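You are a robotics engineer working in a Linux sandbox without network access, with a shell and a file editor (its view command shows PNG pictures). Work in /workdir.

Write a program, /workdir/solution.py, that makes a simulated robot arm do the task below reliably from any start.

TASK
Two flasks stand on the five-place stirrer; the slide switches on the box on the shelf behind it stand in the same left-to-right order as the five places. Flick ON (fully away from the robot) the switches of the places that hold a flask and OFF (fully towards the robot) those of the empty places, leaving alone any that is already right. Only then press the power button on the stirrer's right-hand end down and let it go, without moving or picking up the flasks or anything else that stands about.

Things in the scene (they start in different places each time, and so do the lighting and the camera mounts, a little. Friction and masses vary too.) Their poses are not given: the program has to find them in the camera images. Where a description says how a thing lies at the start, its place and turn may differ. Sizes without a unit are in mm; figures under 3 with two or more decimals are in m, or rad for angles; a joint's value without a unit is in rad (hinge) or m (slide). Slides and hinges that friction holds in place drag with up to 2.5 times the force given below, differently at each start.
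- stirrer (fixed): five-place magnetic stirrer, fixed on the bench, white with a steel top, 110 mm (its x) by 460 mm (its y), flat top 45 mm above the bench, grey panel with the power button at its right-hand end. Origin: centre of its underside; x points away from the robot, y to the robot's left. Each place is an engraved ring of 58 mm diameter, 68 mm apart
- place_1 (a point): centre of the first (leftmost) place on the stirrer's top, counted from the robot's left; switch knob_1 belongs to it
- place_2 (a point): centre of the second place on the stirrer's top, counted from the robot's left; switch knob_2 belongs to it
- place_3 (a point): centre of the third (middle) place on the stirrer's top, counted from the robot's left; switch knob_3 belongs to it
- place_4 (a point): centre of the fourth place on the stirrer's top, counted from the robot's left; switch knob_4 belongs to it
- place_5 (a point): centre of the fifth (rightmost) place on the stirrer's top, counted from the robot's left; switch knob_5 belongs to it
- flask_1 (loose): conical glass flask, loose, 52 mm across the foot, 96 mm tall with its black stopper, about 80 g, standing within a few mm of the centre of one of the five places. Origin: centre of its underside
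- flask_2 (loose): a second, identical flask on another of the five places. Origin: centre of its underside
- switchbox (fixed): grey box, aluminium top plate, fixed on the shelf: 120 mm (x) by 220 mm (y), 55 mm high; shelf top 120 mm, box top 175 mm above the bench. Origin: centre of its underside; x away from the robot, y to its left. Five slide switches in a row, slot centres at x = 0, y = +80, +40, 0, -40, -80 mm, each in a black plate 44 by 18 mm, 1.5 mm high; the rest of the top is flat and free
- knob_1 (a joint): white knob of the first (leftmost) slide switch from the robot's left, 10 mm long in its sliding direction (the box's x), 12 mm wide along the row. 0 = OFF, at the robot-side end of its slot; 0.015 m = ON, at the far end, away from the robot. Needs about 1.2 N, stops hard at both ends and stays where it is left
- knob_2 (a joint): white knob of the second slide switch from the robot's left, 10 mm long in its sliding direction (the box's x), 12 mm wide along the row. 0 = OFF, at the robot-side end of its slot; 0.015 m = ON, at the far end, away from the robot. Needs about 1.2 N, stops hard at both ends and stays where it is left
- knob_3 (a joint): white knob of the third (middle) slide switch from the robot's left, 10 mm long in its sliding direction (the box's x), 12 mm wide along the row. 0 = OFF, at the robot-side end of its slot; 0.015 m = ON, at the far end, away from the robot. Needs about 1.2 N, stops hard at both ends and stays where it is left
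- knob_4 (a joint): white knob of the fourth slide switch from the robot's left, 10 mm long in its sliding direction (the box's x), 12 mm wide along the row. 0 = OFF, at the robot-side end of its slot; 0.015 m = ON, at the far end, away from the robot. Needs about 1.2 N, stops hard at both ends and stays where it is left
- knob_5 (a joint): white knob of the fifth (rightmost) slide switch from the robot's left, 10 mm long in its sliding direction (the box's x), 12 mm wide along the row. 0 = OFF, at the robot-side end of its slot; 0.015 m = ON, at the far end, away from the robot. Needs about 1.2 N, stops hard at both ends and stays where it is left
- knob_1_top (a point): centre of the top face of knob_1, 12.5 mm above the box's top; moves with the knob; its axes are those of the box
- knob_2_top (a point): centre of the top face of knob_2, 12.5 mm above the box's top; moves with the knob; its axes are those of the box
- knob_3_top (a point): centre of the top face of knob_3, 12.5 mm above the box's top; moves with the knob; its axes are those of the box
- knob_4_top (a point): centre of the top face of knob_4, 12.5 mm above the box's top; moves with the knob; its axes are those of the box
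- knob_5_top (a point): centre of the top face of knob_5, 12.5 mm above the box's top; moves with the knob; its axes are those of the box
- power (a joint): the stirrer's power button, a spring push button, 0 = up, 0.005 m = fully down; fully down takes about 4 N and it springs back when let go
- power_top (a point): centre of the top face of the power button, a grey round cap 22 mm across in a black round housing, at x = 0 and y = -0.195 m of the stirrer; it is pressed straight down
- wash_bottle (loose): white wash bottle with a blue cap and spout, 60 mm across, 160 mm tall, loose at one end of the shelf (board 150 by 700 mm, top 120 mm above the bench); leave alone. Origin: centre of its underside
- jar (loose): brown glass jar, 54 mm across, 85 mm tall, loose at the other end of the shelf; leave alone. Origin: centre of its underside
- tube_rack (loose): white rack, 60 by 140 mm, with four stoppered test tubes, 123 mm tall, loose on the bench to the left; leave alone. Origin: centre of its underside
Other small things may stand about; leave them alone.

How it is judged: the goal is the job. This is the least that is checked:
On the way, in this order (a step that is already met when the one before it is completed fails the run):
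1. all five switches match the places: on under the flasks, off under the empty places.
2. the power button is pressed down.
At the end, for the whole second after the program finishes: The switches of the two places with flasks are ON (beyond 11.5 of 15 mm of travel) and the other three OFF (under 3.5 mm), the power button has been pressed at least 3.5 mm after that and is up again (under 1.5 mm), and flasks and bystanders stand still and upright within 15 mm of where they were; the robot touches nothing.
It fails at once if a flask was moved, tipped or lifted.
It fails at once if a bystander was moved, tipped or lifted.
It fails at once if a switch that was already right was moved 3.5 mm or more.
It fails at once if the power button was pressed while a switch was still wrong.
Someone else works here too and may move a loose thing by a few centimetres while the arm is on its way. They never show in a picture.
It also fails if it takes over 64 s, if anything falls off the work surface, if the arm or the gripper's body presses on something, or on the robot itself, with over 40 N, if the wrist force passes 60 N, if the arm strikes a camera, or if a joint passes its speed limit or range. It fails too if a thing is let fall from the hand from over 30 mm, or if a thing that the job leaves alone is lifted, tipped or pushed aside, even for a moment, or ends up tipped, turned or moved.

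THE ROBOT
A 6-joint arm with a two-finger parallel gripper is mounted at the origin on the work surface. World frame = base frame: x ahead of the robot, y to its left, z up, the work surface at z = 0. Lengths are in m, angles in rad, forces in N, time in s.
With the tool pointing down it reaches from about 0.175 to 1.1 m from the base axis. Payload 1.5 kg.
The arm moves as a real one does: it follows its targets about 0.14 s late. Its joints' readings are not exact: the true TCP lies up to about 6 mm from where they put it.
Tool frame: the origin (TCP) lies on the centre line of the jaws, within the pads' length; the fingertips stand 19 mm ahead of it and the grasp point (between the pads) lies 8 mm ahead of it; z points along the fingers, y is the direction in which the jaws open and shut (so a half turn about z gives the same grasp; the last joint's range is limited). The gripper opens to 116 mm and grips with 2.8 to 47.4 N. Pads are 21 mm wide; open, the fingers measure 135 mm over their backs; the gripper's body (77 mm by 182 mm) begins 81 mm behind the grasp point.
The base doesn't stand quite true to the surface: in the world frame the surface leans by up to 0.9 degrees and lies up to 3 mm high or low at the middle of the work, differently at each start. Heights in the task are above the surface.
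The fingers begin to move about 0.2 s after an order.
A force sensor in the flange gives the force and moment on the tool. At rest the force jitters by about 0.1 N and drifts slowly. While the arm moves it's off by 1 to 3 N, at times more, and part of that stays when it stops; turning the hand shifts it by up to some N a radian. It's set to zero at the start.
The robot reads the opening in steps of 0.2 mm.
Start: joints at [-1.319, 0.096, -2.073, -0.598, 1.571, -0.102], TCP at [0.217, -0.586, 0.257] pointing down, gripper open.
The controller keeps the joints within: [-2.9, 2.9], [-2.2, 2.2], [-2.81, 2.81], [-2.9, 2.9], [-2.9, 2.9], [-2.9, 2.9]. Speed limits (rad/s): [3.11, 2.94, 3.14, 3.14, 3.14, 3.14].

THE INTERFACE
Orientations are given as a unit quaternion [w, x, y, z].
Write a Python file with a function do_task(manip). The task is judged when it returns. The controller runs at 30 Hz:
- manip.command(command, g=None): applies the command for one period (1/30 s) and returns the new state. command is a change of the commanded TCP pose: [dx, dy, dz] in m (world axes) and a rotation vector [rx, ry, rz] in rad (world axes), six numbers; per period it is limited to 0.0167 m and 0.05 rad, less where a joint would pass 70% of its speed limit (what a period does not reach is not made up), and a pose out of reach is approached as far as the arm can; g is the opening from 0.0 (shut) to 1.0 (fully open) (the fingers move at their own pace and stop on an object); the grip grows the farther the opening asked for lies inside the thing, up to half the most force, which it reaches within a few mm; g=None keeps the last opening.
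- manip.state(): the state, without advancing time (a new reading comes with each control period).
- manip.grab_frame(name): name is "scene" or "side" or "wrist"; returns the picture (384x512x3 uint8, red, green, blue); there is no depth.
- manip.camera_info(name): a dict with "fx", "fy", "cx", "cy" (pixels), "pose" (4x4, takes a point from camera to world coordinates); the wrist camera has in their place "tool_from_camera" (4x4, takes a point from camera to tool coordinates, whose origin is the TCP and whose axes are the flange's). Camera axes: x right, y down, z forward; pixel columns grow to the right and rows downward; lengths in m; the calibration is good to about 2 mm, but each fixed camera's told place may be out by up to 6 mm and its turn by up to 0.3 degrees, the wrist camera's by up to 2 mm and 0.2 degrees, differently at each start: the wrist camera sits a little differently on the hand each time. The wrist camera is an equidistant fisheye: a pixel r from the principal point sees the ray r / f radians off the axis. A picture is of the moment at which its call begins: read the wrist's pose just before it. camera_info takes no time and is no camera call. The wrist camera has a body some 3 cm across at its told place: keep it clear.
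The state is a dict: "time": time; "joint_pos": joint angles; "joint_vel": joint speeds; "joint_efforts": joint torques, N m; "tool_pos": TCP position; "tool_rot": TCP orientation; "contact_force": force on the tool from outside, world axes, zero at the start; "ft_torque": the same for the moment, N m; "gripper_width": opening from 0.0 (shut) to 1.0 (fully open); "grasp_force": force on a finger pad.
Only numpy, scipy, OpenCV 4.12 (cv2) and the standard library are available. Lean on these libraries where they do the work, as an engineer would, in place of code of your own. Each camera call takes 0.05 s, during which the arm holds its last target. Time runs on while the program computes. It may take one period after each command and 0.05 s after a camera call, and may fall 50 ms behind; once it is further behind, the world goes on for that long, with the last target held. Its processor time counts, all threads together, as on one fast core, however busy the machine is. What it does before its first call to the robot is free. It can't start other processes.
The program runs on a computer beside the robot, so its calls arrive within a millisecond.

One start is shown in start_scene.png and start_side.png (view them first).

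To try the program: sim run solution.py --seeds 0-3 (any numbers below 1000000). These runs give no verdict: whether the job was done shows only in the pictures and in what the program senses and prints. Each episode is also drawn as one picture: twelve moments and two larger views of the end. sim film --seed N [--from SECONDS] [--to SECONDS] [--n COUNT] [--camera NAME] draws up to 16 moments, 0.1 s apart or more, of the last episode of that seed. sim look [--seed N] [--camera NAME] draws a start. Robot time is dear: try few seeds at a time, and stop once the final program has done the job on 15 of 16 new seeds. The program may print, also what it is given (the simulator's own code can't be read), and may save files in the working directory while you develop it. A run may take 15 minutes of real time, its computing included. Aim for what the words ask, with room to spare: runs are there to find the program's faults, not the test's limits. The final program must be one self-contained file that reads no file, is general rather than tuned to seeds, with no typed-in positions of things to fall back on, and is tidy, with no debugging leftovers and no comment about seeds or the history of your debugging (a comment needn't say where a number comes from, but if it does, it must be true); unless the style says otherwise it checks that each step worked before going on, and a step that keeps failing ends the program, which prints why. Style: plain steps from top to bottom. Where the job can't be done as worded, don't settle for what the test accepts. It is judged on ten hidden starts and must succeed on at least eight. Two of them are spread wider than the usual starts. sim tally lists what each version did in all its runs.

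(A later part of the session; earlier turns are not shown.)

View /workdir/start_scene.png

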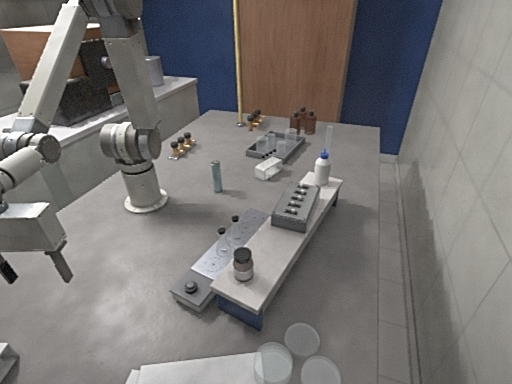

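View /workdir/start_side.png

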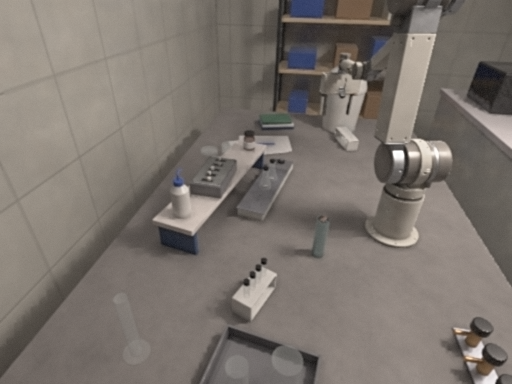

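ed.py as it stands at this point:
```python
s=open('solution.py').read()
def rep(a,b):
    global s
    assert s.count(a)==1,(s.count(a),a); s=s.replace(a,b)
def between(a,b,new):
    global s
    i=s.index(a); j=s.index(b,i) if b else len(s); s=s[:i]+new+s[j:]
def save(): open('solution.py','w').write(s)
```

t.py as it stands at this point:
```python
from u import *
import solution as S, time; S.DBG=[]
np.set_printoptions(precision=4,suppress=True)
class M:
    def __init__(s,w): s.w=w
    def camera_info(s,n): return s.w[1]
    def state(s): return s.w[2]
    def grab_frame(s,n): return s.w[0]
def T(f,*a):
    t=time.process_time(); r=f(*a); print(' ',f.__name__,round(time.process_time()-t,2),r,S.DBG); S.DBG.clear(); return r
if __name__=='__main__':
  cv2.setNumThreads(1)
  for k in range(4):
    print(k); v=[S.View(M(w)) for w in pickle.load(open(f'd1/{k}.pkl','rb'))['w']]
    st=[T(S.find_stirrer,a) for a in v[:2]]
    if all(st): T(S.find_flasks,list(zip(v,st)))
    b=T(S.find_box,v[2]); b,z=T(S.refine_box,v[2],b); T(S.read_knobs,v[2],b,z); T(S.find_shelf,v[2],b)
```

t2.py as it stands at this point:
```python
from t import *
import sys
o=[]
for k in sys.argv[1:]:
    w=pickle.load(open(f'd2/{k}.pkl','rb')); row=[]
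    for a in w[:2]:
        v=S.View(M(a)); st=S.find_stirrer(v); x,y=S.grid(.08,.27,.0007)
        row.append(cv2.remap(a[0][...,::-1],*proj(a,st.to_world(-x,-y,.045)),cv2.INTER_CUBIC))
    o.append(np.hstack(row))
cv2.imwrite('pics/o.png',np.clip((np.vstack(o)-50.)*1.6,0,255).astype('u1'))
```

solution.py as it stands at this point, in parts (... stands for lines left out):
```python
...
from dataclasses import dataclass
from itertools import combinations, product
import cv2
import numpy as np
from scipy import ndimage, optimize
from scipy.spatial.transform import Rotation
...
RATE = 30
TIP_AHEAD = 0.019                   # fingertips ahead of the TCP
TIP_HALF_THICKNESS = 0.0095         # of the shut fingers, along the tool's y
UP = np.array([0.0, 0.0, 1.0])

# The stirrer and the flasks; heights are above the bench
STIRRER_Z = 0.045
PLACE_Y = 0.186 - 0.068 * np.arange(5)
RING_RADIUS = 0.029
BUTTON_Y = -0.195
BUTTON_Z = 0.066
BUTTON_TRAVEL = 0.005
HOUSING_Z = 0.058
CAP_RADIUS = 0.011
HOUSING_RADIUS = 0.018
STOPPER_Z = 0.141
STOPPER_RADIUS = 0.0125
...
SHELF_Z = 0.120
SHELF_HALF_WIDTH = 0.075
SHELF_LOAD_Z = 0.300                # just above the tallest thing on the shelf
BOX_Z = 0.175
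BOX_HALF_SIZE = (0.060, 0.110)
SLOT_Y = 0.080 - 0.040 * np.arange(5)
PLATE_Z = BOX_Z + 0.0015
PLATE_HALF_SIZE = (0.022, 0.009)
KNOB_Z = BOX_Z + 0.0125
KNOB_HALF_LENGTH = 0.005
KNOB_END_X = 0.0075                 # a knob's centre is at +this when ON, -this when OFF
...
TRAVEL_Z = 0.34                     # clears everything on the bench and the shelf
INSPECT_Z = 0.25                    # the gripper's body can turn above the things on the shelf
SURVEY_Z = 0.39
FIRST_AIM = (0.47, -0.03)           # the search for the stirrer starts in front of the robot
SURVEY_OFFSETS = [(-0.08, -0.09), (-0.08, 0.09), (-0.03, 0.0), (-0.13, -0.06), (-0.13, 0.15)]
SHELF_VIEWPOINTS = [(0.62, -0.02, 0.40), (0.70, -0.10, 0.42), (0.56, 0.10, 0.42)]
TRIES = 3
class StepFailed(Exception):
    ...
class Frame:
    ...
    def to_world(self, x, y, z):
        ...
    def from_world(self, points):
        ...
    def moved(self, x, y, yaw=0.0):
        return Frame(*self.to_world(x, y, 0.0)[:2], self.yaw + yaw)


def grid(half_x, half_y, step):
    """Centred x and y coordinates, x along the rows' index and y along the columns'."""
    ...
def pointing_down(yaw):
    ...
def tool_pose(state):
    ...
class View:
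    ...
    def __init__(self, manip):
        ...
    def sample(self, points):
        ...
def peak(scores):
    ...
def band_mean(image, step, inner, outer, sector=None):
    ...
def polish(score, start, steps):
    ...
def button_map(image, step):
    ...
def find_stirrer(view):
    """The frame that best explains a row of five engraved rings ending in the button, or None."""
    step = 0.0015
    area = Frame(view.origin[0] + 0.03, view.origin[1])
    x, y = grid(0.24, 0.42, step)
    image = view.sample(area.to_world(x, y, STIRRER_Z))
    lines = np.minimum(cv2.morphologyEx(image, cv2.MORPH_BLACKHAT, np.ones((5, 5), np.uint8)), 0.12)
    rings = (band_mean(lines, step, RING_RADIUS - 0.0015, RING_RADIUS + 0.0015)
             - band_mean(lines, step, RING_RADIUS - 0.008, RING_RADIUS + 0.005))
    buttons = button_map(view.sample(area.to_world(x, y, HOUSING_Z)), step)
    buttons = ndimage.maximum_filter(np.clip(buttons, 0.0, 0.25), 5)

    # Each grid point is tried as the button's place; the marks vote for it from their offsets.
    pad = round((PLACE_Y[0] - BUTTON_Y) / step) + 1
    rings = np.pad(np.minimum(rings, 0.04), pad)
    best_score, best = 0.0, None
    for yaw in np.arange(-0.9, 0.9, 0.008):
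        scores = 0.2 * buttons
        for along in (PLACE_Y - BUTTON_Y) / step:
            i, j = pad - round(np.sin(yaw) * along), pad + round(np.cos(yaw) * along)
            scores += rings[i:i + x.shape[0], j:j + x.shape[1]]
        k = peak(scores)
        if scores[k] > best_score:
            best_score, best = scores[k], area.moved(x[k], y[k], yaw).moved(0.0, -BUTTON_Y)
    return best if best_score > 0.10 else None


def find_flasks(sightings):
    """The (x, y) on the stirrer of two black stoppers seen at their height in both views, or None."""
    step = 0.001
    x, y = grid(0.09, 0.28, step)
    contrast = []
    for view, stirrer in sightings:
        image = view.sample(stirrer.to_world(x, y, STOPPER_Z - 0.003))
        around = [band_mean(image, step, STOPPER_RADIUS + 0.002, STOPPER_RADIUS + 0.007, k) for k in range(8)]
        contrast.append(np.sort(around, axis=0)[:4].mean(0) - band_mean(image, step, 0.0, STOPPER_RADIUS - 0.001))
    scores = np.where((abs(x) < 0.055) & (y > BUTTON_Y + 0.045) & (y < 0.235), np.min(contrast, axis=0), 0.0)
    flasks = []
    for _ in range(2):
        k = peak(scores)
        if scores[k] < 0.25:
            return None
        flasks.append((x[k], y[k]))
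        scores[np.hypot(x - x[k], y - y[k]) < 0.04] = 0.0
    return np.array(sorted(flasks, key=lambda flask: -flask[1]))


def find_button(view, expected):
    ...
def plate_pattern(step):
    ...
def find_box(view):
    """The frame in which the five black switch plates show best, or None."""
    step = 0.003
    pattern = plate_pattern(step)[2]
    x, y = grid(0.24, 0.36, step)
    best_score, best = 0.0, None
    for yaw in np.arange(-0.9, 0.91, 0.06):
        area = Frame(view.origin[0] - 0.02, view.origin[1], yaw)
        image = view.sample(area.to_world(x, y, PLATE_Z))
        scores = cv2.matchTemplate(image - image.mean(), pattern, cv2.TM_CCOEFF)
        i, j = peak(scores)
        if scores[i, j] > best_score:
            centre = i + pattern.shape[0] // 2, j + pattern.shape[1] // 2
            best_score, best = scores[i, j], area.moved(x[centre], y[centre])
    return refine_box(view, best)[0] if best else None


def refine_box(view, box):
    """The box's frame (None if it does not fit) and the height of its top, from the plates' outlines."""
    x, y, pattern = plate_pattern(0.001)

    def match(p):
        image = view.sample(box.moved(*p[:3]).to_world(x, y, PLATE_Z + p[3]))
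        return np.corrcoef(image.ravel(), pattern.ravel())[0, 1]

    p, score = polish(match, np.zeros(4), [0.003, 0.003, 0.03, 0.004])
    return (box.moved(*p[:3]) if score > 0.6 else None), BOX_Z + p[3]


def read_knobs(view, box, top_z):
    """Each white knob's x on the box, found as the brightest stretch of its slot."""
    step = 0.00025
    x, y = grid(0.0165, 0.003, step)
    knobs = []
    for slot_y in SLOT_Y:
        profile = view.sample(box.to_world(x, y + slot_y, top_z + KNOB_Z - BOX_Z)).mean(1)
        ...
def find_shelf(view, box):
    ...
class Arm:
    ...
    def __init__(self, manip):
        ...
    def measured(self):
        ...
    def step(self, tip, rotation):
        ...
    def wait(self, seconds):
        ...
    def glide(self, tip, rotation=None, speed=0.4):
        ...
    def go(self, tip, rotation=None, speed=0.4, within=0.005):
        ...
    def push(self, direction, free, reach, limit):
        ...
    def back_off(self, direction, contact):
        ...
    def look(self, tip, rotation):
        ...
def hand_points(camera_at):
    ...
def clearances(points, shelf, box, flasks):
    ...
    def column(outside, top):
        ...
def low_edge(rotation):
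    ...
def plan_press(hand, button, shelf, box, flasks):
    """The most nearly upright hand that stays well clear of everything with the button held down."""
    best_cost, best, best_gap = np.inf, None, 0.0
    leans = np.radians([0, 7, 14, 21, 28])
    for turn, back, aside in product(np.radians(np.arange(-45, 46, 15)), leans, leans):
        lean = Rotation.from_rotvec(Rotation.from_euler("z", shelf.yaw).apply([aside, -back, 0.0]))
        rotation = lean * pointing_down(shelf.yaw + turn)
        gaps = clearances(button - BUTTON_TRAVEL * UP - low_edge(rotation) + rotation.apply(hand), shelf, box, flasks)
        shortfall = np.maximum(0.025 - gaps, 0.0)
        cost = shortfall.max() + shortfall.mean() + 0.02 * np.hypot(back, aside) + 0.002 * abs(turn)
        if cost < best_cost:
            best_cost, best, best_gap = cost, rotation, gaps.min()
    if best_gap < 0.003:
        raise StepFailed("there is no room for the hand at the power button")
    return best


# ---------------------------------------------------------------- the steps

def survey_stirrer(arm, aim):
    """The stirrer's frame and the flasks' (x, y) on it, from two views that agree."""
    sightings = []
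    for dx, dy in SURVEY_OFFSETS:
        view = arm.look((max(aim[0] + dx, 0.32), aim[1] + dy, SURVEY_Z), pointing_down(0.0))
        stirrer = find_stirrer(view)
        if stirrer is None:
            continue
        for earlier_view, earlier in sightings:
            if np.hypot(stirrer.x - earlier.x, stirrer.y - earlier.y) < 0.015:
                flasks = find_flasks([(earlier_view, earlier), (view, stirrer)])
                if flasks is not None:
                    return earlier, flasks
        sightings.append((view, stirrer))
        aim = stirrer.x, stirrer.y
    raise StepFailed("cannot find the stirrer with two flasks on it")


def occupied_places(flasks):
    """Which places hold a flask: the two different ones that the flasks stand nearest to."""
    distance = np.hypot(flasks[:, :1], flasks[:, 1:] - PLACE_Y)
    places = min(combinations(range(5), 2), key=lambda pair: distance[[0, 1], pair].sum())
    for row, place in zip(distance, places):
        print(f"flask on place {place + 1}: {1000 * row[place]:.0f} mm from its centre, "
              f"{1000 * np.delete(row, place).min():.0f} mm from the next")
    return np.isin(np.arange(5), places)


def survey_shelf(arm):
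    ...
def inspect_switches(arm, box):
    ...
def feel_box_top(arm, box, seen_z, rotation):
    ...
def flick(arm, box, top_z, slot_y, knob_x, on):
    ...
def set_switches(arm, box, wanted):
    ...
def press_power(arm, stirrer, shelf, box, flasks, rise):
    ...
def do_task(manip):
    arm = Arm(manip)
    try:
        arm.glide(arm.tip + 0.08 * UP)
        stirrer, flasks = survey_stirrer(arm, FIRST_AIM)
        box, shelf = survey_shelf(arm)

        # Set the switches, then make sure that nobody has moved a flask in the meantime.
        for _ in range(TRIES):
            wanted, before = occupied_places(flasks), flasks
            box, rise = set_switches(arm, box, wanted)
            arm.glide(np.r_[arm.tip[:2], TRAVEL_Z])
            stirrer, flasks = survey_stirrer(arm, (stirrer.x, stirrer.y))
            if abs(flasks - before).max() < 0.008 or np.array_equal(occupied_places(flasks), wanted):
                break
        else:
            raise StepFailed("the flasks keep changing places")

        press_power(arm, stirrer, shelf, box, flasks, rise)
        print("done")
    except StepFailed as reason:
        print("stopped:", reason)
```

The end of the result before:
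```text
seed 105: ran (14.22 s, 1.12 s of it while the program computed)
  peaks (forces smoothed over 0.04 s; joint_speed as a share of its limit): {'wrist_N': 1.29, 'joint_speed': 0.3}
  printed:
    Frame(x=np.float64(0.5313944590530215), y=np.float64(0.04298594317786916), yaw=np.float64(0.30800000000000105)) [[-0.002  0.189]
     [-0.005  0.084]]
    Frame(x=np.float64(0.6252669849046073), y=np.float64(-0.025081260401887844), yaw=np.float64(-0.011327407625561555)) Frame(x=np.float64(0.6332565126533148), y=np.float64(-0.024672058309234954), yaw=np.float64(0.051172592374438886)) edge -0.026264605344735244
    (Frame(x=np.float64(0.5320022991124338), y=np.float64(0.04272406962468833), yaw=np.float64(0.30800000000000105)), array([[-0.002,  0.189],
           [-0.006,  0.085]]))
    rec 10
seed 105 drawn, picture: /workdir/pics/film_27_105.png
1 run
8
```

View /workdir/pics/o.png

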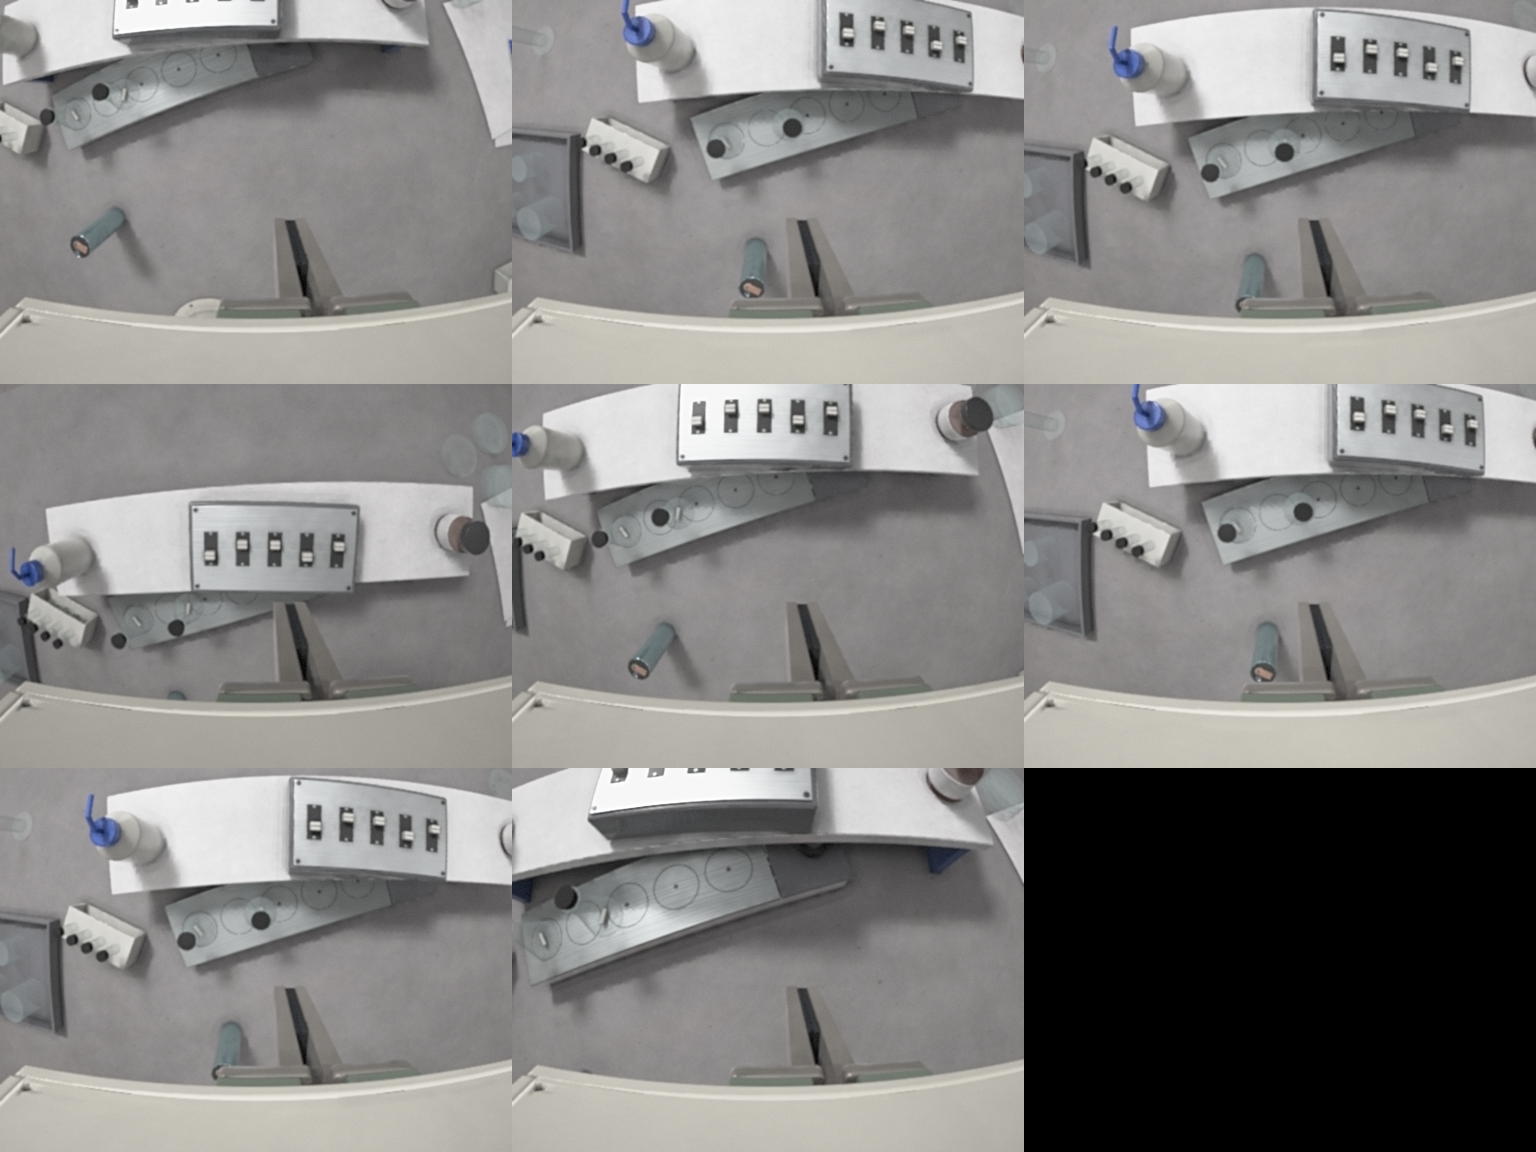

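```bash
cd /workdir; python3 - <<'E'
from ed import *
between("    best_score, best = 0.0, None\n    for yaw in np.arange(-0.9, 0.9, 0.008)","def find_flasks",'''    best_score, best = 0.0, None
    for yaw in np.arange(-0.9, 0.9, 0.008):
        scores = 0.2 * buttons
        for along in (PLACE_Y - BUTTON_Y) / step:
            i, j = pad - round(np.sin(yaw) * along), pad + round(np.cos(yaw) * along)
            scores += rings[i:i + x.shape[0], j:j + x.shape[1]]
        k = peak(scores)
        if scores[k] > best_score:
            best_score, best, votes = scores[k], area.moved(x[k], y[k], yaw).moved(0.0, -BUTTON_Y), scores
    if best_score < 0.10:
        return None

    # With the button hidden the row fits nearly as well a place further on; the top's ends settle that.
    def support(stirrer):
        bx, by = area.from_world(stirrer.to_world(0.0, BUTTON_Y, 0.0))
        return votes[np.hypot(x - bx, y - by) < 0.004].max(initial=0.0) + 0.5 * end_lines(view, stirrer)

    return max((best.moved(0.0, n * PLACE_PITCH) for n in range(-2, 3)), key=support)


def end_lines(view, stirrer):
    """How clearly a line crosses the stirrer at each end of its steel top."""
    x, y = grid(0.050, 0.008, 0.001)
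    strength = 0.0
    for end_y in STEEL_ENDS_Y:
        image = view.sample(stirrer.to_world(x, y + end_y, STIRRER_Z))
        change = np.median(image[:, 4:] - image[:, :-4], axis=0)
        strength += min(abs(change).max(), 0.1)
    return strength


''')
rep("PLACE_Y = 0.186 - 0.068 * np.arange(5)","STEEL_ENDS_Y = (0.230, -0.136)\nPLACE_PITCH = 0.068\nPLACE_Y = 0.186 - PLACE_PITCH * np.arange(5)")
between("def survey_stirrer","def occupied_places",'''def survey_stirrer(arm, known=None):
    """The stirrer's frame and the flasks' (x, y) on it, from two views that agree with what is known."""
    aim = known or FIRST_AIM
    sightings = []
    for dx, dy in SURVEY_OFFSETS:
        # Staying back from the shelf keeps it from hiding more of the stirrer than it must.
        view = arm.look((np.clip(aim.x, 0.44, 0.48) + dx, aim.y + dy, SURVEY_Z), pointing_down(0.0))
        stirrer = find_stirrer(view)
        if stirrer is None or (known and not stirrer.is_near(known)):
            continue
        for earlier_view, earlier in sightings:
            if stirrer.is_near(earlier):
                flasks = find_flasks([(earlier_view, earlier), (view, stirrer)])
                if flasks is not None:
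                    return earlier, flasks
        sightings.append((view, stirrer))
        aim = stirrer
    raise StepFailed("cannot find the stirrer with two flasks on it")


''')
rep("    aim = known or FIRST_AIM","    aim = known or Frame(*FIRST_AIM)")
rep("self.yaw + yaw)\n","self.yaw + yaw)\n\n    def is_near(self, other):\n        return np.hypot(self.x - other.x, self.y - other.y) < 0.015\n")
rep("survey_stirrer(arm, FIRST_AIM)","survey_stirrer(arm)")
rep("survey_stirrer(arm, (stirrer.x, stirrer.y))","survey_stirrer(arm, known=stirrer)")
rep('''"there is no room for the hand at the power button"''','''"the power button is under or too close to the shelf: there is no room for the hand"''')
save()
E
cat > t4.py <<'E'
from t import *
import builtins
def mx(*a,**k):
    if 'key' in k:
        c=list(a[0]); sc=[k['key'](x) for x in c]; print('   ',np.round(sc,3),np.round([S.end_lines(V,x) for x in c],2),end=' '); return c[int(np.argmax(sc))]
    return builtins.max(*a,**k)
S.max=mx
for k in (10,0,2,3,4,5,6,7,8,9):
    w=pickle.load(open(f'd2/{k}.pkl','rb')); print(k)
    for a in (w[:7] if k==10 else w[:3]):
        V=S.View(M(a)); st=S.find_stirrer(V); print(st and np.round([st.x,st.y,st.yaw],3))
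E
python3 t4.py
```

```text
10
    [0.118 0.155 0.269 0.144 0.111] [0.01 0.05 0.2  0.03 0.03] [0.531 0.043 0.308]
    [0.118 0.2   0.173 0.124 0.065] [0.02 0.15 0.05 0.09 0.02] [0.533 0.042 0.308]
    [0.084 0.107 0.182 0.137 0.12 ] [0.05 0.03 0.13 0.04 0.07] [0.533 0.042 0.308]
None
    [0.098 0.141 0.216 0.153 0.129] [0.01 0.04 0.14 0.02 0.05] [0.532 0.043 0.308]
    [0.128 0.209 0.165 0.129 0.067] [0.02 0.16 0.04 0.09 0.02] [0.534 0.042 0.308]
    [0.104 0.116 0.2   0.134 0.123] [0.04 0.03 0.14 0.05 0.06] [0.531 0.041 0.3  ]
0
    [0.135 0.168 0.324 0.146 0.136] [0.03 0.02 0.2  0.02 0.07] [ 0.495 -0.083  0.252]
    [0.015 0.171 0.331 0.162 0.162] [0.03 0.03 0.2  0.02 0.05] [ 0.496 -0.082  0.252]
    [0.099 0.095 0.209 0.094 0.064] [0.03 0.03 0.16 0.1  0.08] [ 0.496 -0.082  0.252]
2
    [0.105 0.154 0.322 0.162 0.145] [0.02 0.02 0.2  0.02 0.02] [ 0.457 -0.15  -0.484]
    [0.01  0.155 0.324 0.158 0.13 ] [0.02 0.04 0.2  0.02 0.02] [ 0.458 -0.15  -0.484]
None
3
    [0.11  0.179 0.298 0.123 0.082] [0.02 0.05 0.2  0.02 0.01] [0.512 0.106 0.22 ]
    [0.12  0.159 0.313 0.159 0.128] [0.03 0.03 0.2  0.01 0.02] [0.514 0.107 0.22 ]
    [0.099 0.123 0.269 0.104 0.06 ] [0.02 0.03 0.2  0.04 0.02] [0.511 0.106 0.196]
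4
    [0.123 0.164 0.341 0.175 0.12 ] [0.01 0.02 0.2  0.04 0.01] [ 0.461 -0.051 -0.252]
    [0.125 0.162 0.33  0.165 0.129] [0.02 0.02 0.2  0.02 0.03] [ 0.462 -0.049 -0.252]
None
5
    [0.12  0.138 0.287 0.115 0.075] [0.02 0.01 0.2  0.01 0.02] [ 0.474 -0.081 -0.188]
    [0.007 0.151 0.316 0.157 0.11 ] [0.01 0.03 0.2  0.02 0.01] [ 0.476 -0.081 -0.188]
None
6
    [0.122 0.153 0.279 0.152 0.122] [0.03 0.02 0.12 0.02 0.02] [ 0.45  -0.057 -0.14 ]
    [0.123 0.173 0.295 0.18  0.116] [0.03 0.03 0.12 0.03 0.02] [ 0.451 -0.057 -0.132]
None
7
    [0.097 0.108 0.255 0.144 0.045] [0.01 0.02 0.2  0.12 0.01] [0.472 0.037 0.332]
    [0.122 0.158 0.32  0.191 0.131] [0.02 0.02 0.2  0.11 0.08] [0.473 0.038 0.332]
    [0.058 0.068 0.205 0.088 0.009] [0.01 0.03 0.2  0.12 0.02] [0.475 0.038 0.308]
8
    [0.117 0.163 0.326 0.146 0.134] [0.01 0.03 0.2  0.03 0.03] [ 0.526 -0.062 -0.06 ]
    [0.009 0.161 0.303 0.145 0.134] [0.02 0.03 0.2  0.03 0.05] [ 0.527 -0.063 -0.06 ]
    [0.098 0.144 0.297 0.149 0.136] [0.01 0.04 0.2  0.02 0.05] [ 0.525 -0.063 -0.068]
9
    [0.088 0.122 0.225 0.118 0.082] [0.02 0.04 0.13 0.04 0.02] [0.525 0.043 0.132]
    [0.11  0.14  0.282 0.182 0.13 ] [0.02 0.02 0.17 0.11 0.03] [0.525 0.042 0.132]
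    [0.101 0.115 0.251 0.1   0.074] [0.02 0.03 0.18 0.03 0.03] [0.522 0.041 0.14 ]
```

```bash
cd /workdir; md5sum solution.py; sim run solution.py --seeds 200-205 | tee f1.txt | grep -v -e printed -e drawn
```

```text
bd64ed6d9e77bc940b5cdac174f8b884  solution.py
seed 200: ran (40.97 s, 0.63 s of it while the program computed)
  peaks (forces smoothed over 0.04 s; joint_speed as a share of its limit): {'wrist_N': 18.94, 'joint_speed': 0.5}
    flask on place 1: 35 mm from its centre, 35 mm from the next
    flask on place 5: 9 mm from its centre, 77 mm from the next
    knobs, mm from OFF: [ 0.  14.2 14.2  0.5 14.8] wrong: [1 2 3]
    knobs, mm from OFF: [14.5 -0.5 -0.3  0.7 15. ] wrong: []
    the button gave 5.5 mm under 13 N
    done
seed 201: ran (41.53 s, 0.72 s of it while the program computed)
  peaks (forces smoothed over 0.04 s; joint_speed as a share of its limit): {'wrist_N': 16.24, 'joint_speed': 0.45}
    flask on place 3: 31 mm from its centre, 42 mm from the next
    flask on place 4: 14 mm from its centre, 58 mm from the next
    knobs, mm from OFF: [ 0.  14.2 14.2  0.  13.8] wrong: [2 4 5]
    knobs, mm from OFF: [ 0.2  0.  14.2 14.5 -0.8] wrong: []
    the button gave 5.5 mm under 12 N
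    done
seed 202: ran (42.47 s, 0.98 s of it while the program computed)
  peaks (forces smoothed over 0.04 s; joint_speed as a share of its limit): {'wrist_N': 17.39, 'joint_speed': 0.45}
    flask on place 1: 1 mm from its centre, 67 mm from the next
    flask on place 2: 4 mm from its centre, 65 mm from the next
    knobs, mm from OFF: [ 1.2 14.5 14.2  1.  14.5] wrong: [1 3 5]
    knobs, mm from OFF: [14.8 14.2  0.   1.2  0.2] wrong: []
    the button gave 5.0 mm under 11 N
    done
seed 203: ran (40.88 s, 0.57 s of it while the program computed)
  peaks (forces smoothed over 0.04 s; joint_speed as a share of its limit): {'wrist_N': 15.1, 'joint_speed': 0.45}
    flask on place 1: 21 mm from its centre, 47 mm from the next
    flask on place 3: 13 mm from its centre, 56 mm from the next
    knobs, mm from OFF: [ 0.7 14.2 14.2  0.  13.8] wrong: [1 2 5]
    knobs, mm from OFF: [14.2 -0.5 14.2  0.5 -0.3] wrong: []
    the button gave 5.2 mm under 9 N
    done
seed 204: ran (33.52 s, 0.62 s of it while the program computed)
  peaks (forces smoothed over 0.04 s; joint_speed as a share of its limit): {'wrist_N': 17.69, 'joint_speed': 0.45}
    flask on place 2: 1 mm from its centre, 67 mm from the next
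    flask on place 3: 25 mm from its centre, 55 mm from the next
    knobs, mm from OFF: [ 1.7 15.  15.   1.5 15. ] wrong: [5]
    knobs, mm from OFF: [ 1.7 15.2 15.   1.7  1. ] wrong: []
    the button gave 5.0 mm under 11 N
    done
seed 205: ran (41.46 s, 0.59 s of it while the program computed)
  peaks (forces smoothed over 0.04 s; joint_speed as a share of its limit): {'wrist_N': 18.32, 'joint_speed': 0.45}
    flask on place 2: 31 mm from its centre, 39 mm from the next
    flask on place 4: 15 mm from its centre, 53 mm from the next
    knobs, mm from OFF: [ 0.7 15.2 15.5  1.5 15.2] wrong: [3 4 5]
    knobs, mm from OFF: [ 0.5 15.2  1.  16.   1.2] wrong: []
    the button gave 5.3 mm under 13 N
    done
6 run
```

```bash
cd /workdir; sim run solution.py --seeds 206-210 | tee f2.txt | grep -v -e printed -e drawn
```

```text
seed 206: ran (41.74 s, 0.74 s of it while the program computed)
  peaks (forces smoothed over 0.04 s; joint_speed as a share of its limit): {'wrist_N': 16.9, 'joint_speed': 0.44}
    flask on place 4: 26 mm from its centre, 42 mm from the next
    flask on place 5: 11 mm from its centre, 66 mm from the next
    knobs, mm from OFF: [ 0.5 14.  13.5  0.  13.8] wrong: [2 3 4]
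    knobs, mm from OFF: [ 0.7 -0.3 -0.5 14.5 13.5] wrong: []
    the button gave 5.3 mm under 10 N
    done
seed 207: ran (41.17 s, 0.67 s of it while the program computed)
  peaks (forces smoothed over 0.04 s; joint_speed as a share of its limit): {'wrist_N': 17.53, 'joint_speed': 0.45}
    flask on place 1: 27 mm from its centre, 41 mm from the next
    flask on place 3: 18 mm from its centre, 50 mm from the next
    knobs, mm from OFF: [ 0.5 15.2 15.2  1.5 15.2] wrong: [1 2 5]
    knobs, mm from OFF: [15.2  0.5 15.5  1.7  1.2] wrong: []
    the button gave 4.5 mm under 11 N
    done
seed 208: ran (42.38 s, 0.68 s of it while the program computed)
  peaks (forces smoothed over 0.04 s; joint_speed as a share of its limit): {'wrist_N': 19.71, 'joint_speed': 0.45}
    flask on place 1: 13 mm from its centre, 55 mm from the next
    flask on place 3: 33 mm from its centre, 42 mm from the next
    knobs, mm from OFF: [ 0.5 14.5 14.8  0.2 14. ] wrong: [1 2 5]
    knobs, mm from OFF: [14.5 -0.5 14.8  0.7  0. ] wrong: []
    the button gave 5.2 mm under 13 N
    done
seed 209: ran (41.67 s, 0.6 s of it while the program computed)
  peaks (forces smoothed over 0.04 s; joint_speed as a share of its limit): {'wrist_N': 18.04, 'joint_speed': 0.45}
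    flask on place 4: 6 mm from its centre, 63 mm from the next
    flask on place 5: 34 mm from its centre, 102 mm from the next
    knobs, mm from OFF: [ 1.2 15.  15.2  1.  15.2] wrong: [2 3 4]
    knobs, mm from OFF: [ 1.7  0.7  0.7 15.5 15. ] wrong: []
    the button gave 5.7 mm under 11 N
    done
seed 210: ran (33.24 s, 0.57 s of it while the program computed)
  peaks (forces smoothed over 0.04 s; joint_speed as a share of its limit): {'wrist_N': 14.25, 'joint_speed': 0.44}
    flask on place 2: 27 mm from its centre, 41 mm from the next
    flask on place 5: 6 mm from its centre, 65 mm from the next
    knobs, mm from OFF: [ 0.7 14.5 14.5  0.5 14.8] wrong: [3]
    knobs, mm from OFF: [ 0.7 14.8  0.7  0.7 15. ] wrong: []
    the button gave 5.5 mm under 9 N
    done
5 run
```

```bash
cd /workdir; sim run solution.py --seeds 211-215 | tee f3.txt | grep -v -e printed -e drawn
python3 -c "
import cv2,numpy as np,glob
im=[cv2.imread(glob.glob(f'pics/film_*_{s}.png')[0])[675:] for s in range(200,216)]
for n,sl in (('w',slice(0,600)),('s',slice(600,1200))):
  t=[cv2.resize(a[:340,sl] if n=='w' else a[60:400,sl],None,fx=.8,fy=.8,interpolation=cv2.INTER_AREA) for a in im]
  cv2.imwrite(f'pics/end_{n}.png',np.vstack([np.hstack(t[i:i+4]) for i in range(0,16,4)]))"; sim tally
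```

View /workdir/pics/end_w.png

View /workdir/pics/end_s.png

```text
seed 211: ran (41.5 s, 0.57 s of it while the program computed)
  peaks (forces smoothed over 0.04 s; joint_speed as a share of its limit): {'wrist_N': 14.93, 'joint_speed': 0.44}
    flask on place 4: 6 mm from its centre, 63 mm from the next
    flask on place 5: 5 mm from its centre, 73 mm from the next
    knobs, mm from OFF: [ 0.7 14.8 15.   0.2 14.5] wrong: [2 3 4]
    knobs, mm from OFF: [ 1.   0.   0.  14.8 14.5] wrong: []
    the button gave 5.8 mm under 10 N
    done
seed 212: ran (33.1 s, 0.63 s of it while the program computed)
  peaks (forces smoothed over 0.04 s; joint_speed as a share of its limit): {'wrist_N': 17.43, 'joint_speed': 0.45}
    flask on place 2: 6 mm from its centre, 64 mm from the next
    flask on place 5: 25 mm from its centre, 44 mm from the next
    knobs, mm from OFF: [ 0.5 14.5 14.5  0.  14.2] wrong: [3]
    knobs, mm from OFF: [ 1.  15.   0.2  0.5 14.5] wrong: []
    the button gave 5.4 mm under 11 N
    done
seed 213: ran (34.27 s, 0.6 s of it while the program computed)
  peaks (forces smoothed over 0.04 s; joint_speed as a share of its limit): {'wrist_N': 17.19, 'joint_speed': 0.44}
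    flask on place 2: 32 mm from its centre, 37 mm from the next
    flask on place 3: 21 mm from its centre, 51 mm from the next
    knobs, mm from OFF: [ 1.5 15.  15.   1.  15. ] wrong: [5]
    knobs, mm from OFF: [ 1.2 14.8 15.   1.2  0.7] wrong: []
    the button gave 5.3 mm under 10 N
    done
seed 214: ran (41.78 s, 0.58 s of it while the program computed)
  peaks (forces smoothed over 0.04 s; joint_speed as a share of its limit): {'wrist_N': 17.84, 'joint_speed': 0.45}
    flask on place 1: 8 mm from its centre, 68 mm from the next
    flask on place 2: 30 mm from its centre, 38 mm from the next
    knobs, mm from OFF: [ 1.  14.8 14.2  1.  14. ] wrong: [1 3 5]
    knobs, mm from OFF: [14.8 14.8  0.   1.2  0.5] wrong: []
    the button gave 5.2 mm under 12 N
    done
seed 215: ran (40.03 s, 0.7 s of it while the program computed)
  peaks (forces smoothed over 0.04 s; joint_speed as a share of its limit): {'wrist_N': 17.13, 'joint_speed': 0.46}
    flask on place 1: 6 mm from its centre, 74 mm from the next
    flask on place 5: 28 mm from its centre, 40 mm from the next
    knobs, mm from OFF: [ 1.2 15.5 14.8  0.7 15.2] wrong: [1 2 3]
    knobs, mm from OFF: [15.8  0.7  0.7  1.  15.2] wrong: []
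    the button gave 5.3 mm under 10 N
    done
5 run
version 1, probe0.py: 2 runs, on seeds 0-1; peak wrist force 0 N, highest fall 0 mm, largest shift of a thing to be left alone 0 mm
version 2, probe1.py: 4 runs, on seeds 0-3; peak wrist force 2 N, highest fall 0 mm, largest shift of a thing to be left alone 0 mm
version 3, dev.py: 1 runs, on seeds 2; peak wrist force 38 N, highest fall 0 mm, largest shift of a thing to be left alone 0 mm
version 4, dev.py: 4 runs, on seeds 10-13; peak wrist force 61 N, highest fall 0 mm, largest shift of a thing to be left alone 0 mm
version 5, dev.py: 5 runs, on seeds 13,18,24-26; peak wrist force 20 N, highest fall 0 mm, largest shift of a thing to be left alone 0 mm
version 6, solution.py: 10 runs, on seeds 100-109; peak wrist force 20 N, highest fall 0 mm, largest shift of a thing to be left alone 0 mm
version 7, dev.py: 1 runs, on seeds 105; peak wrist force 1 N, highest fall 0 mm, largest shift of a thing to be left alone 0 mm
version 8, solution.py as it stands: 16 runs, on seeds 200-215; peak wrist force 20 N, highest fall 0 mm, largest shift of a thing to be left alone 0 mm
```

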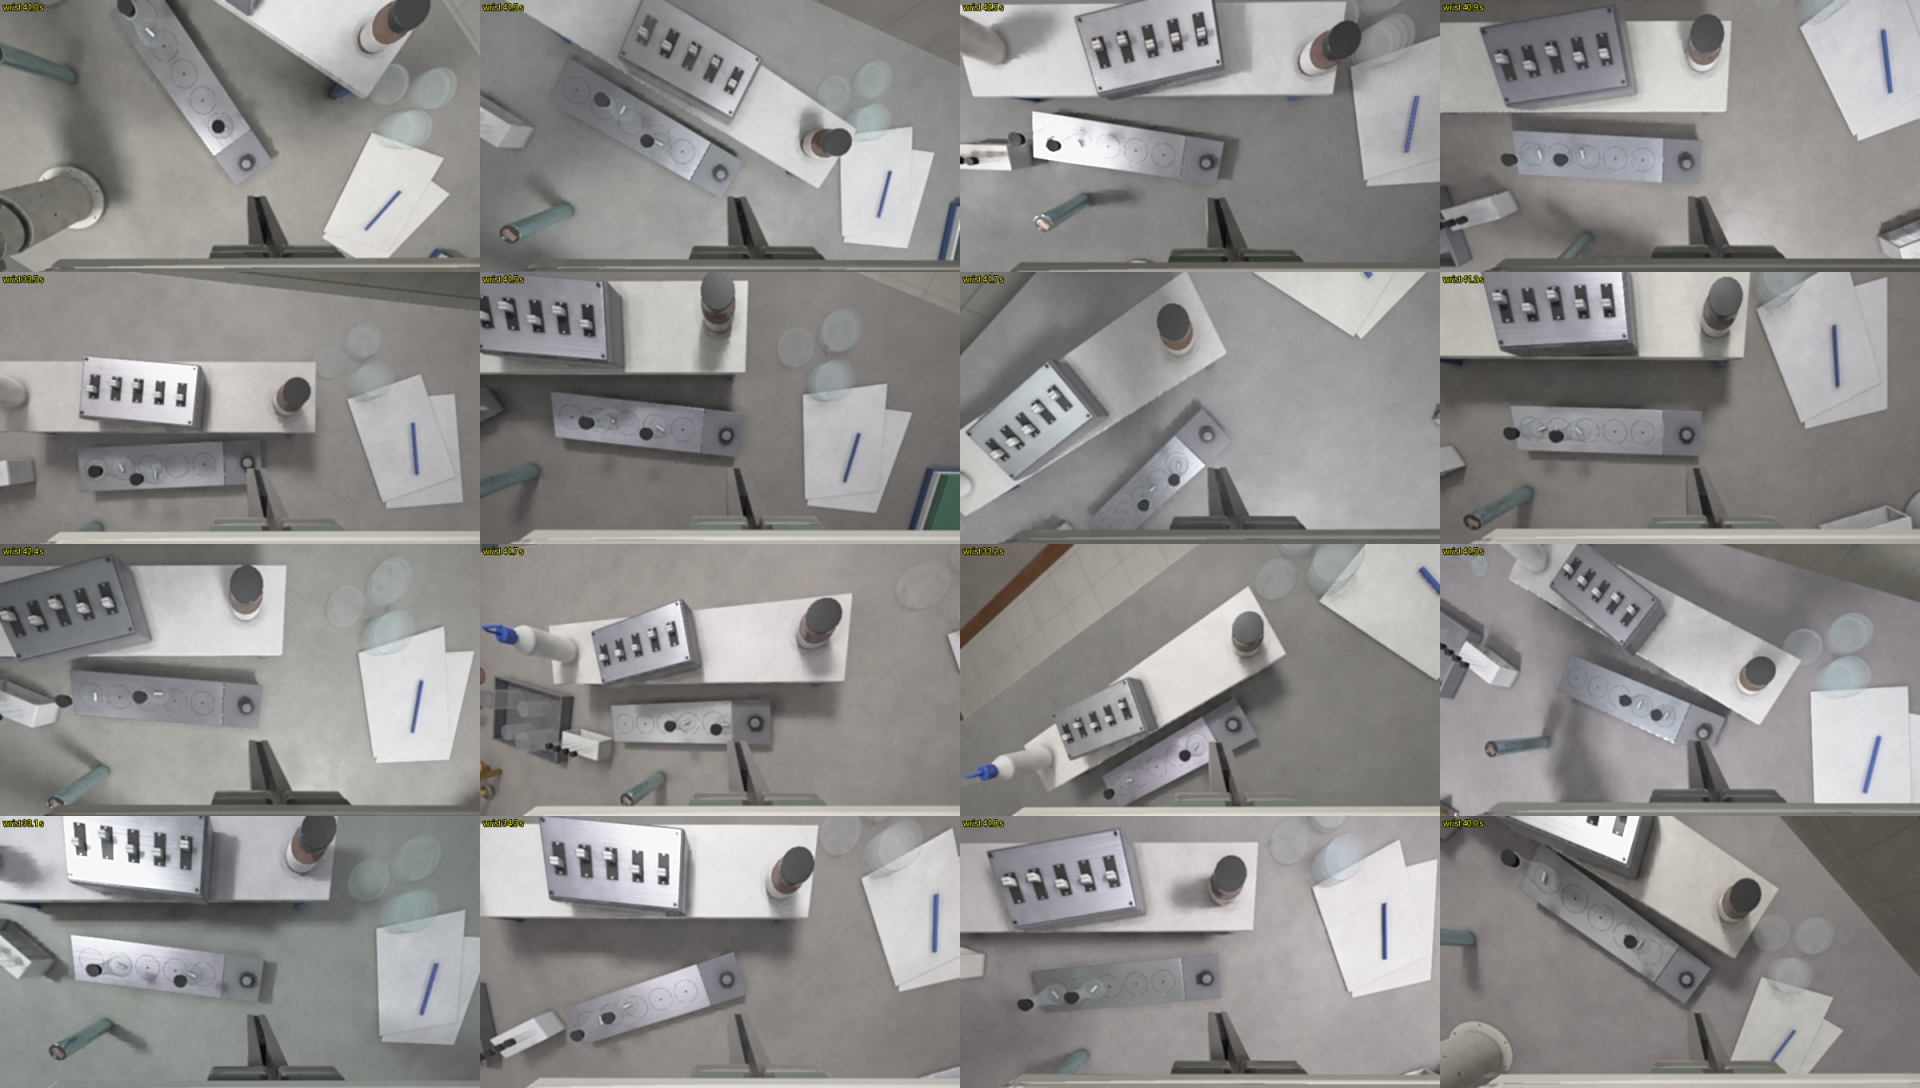

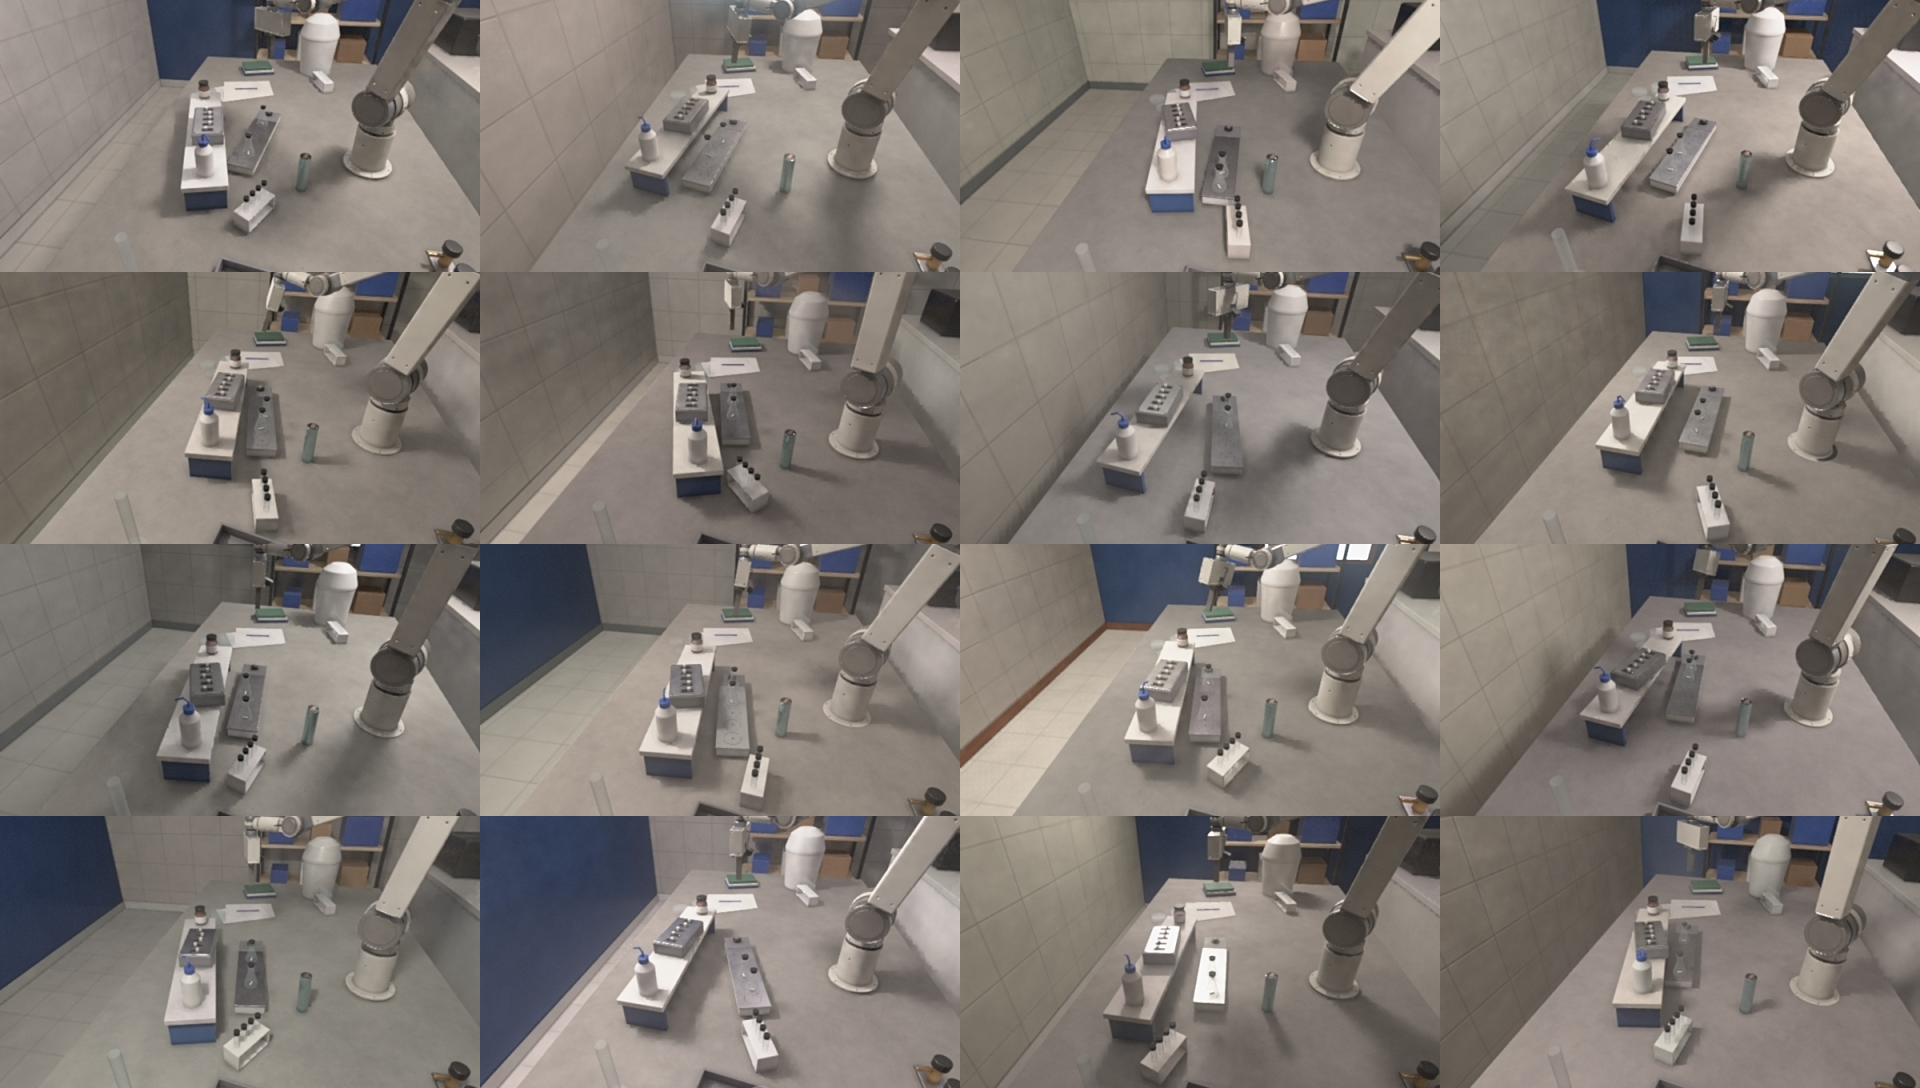

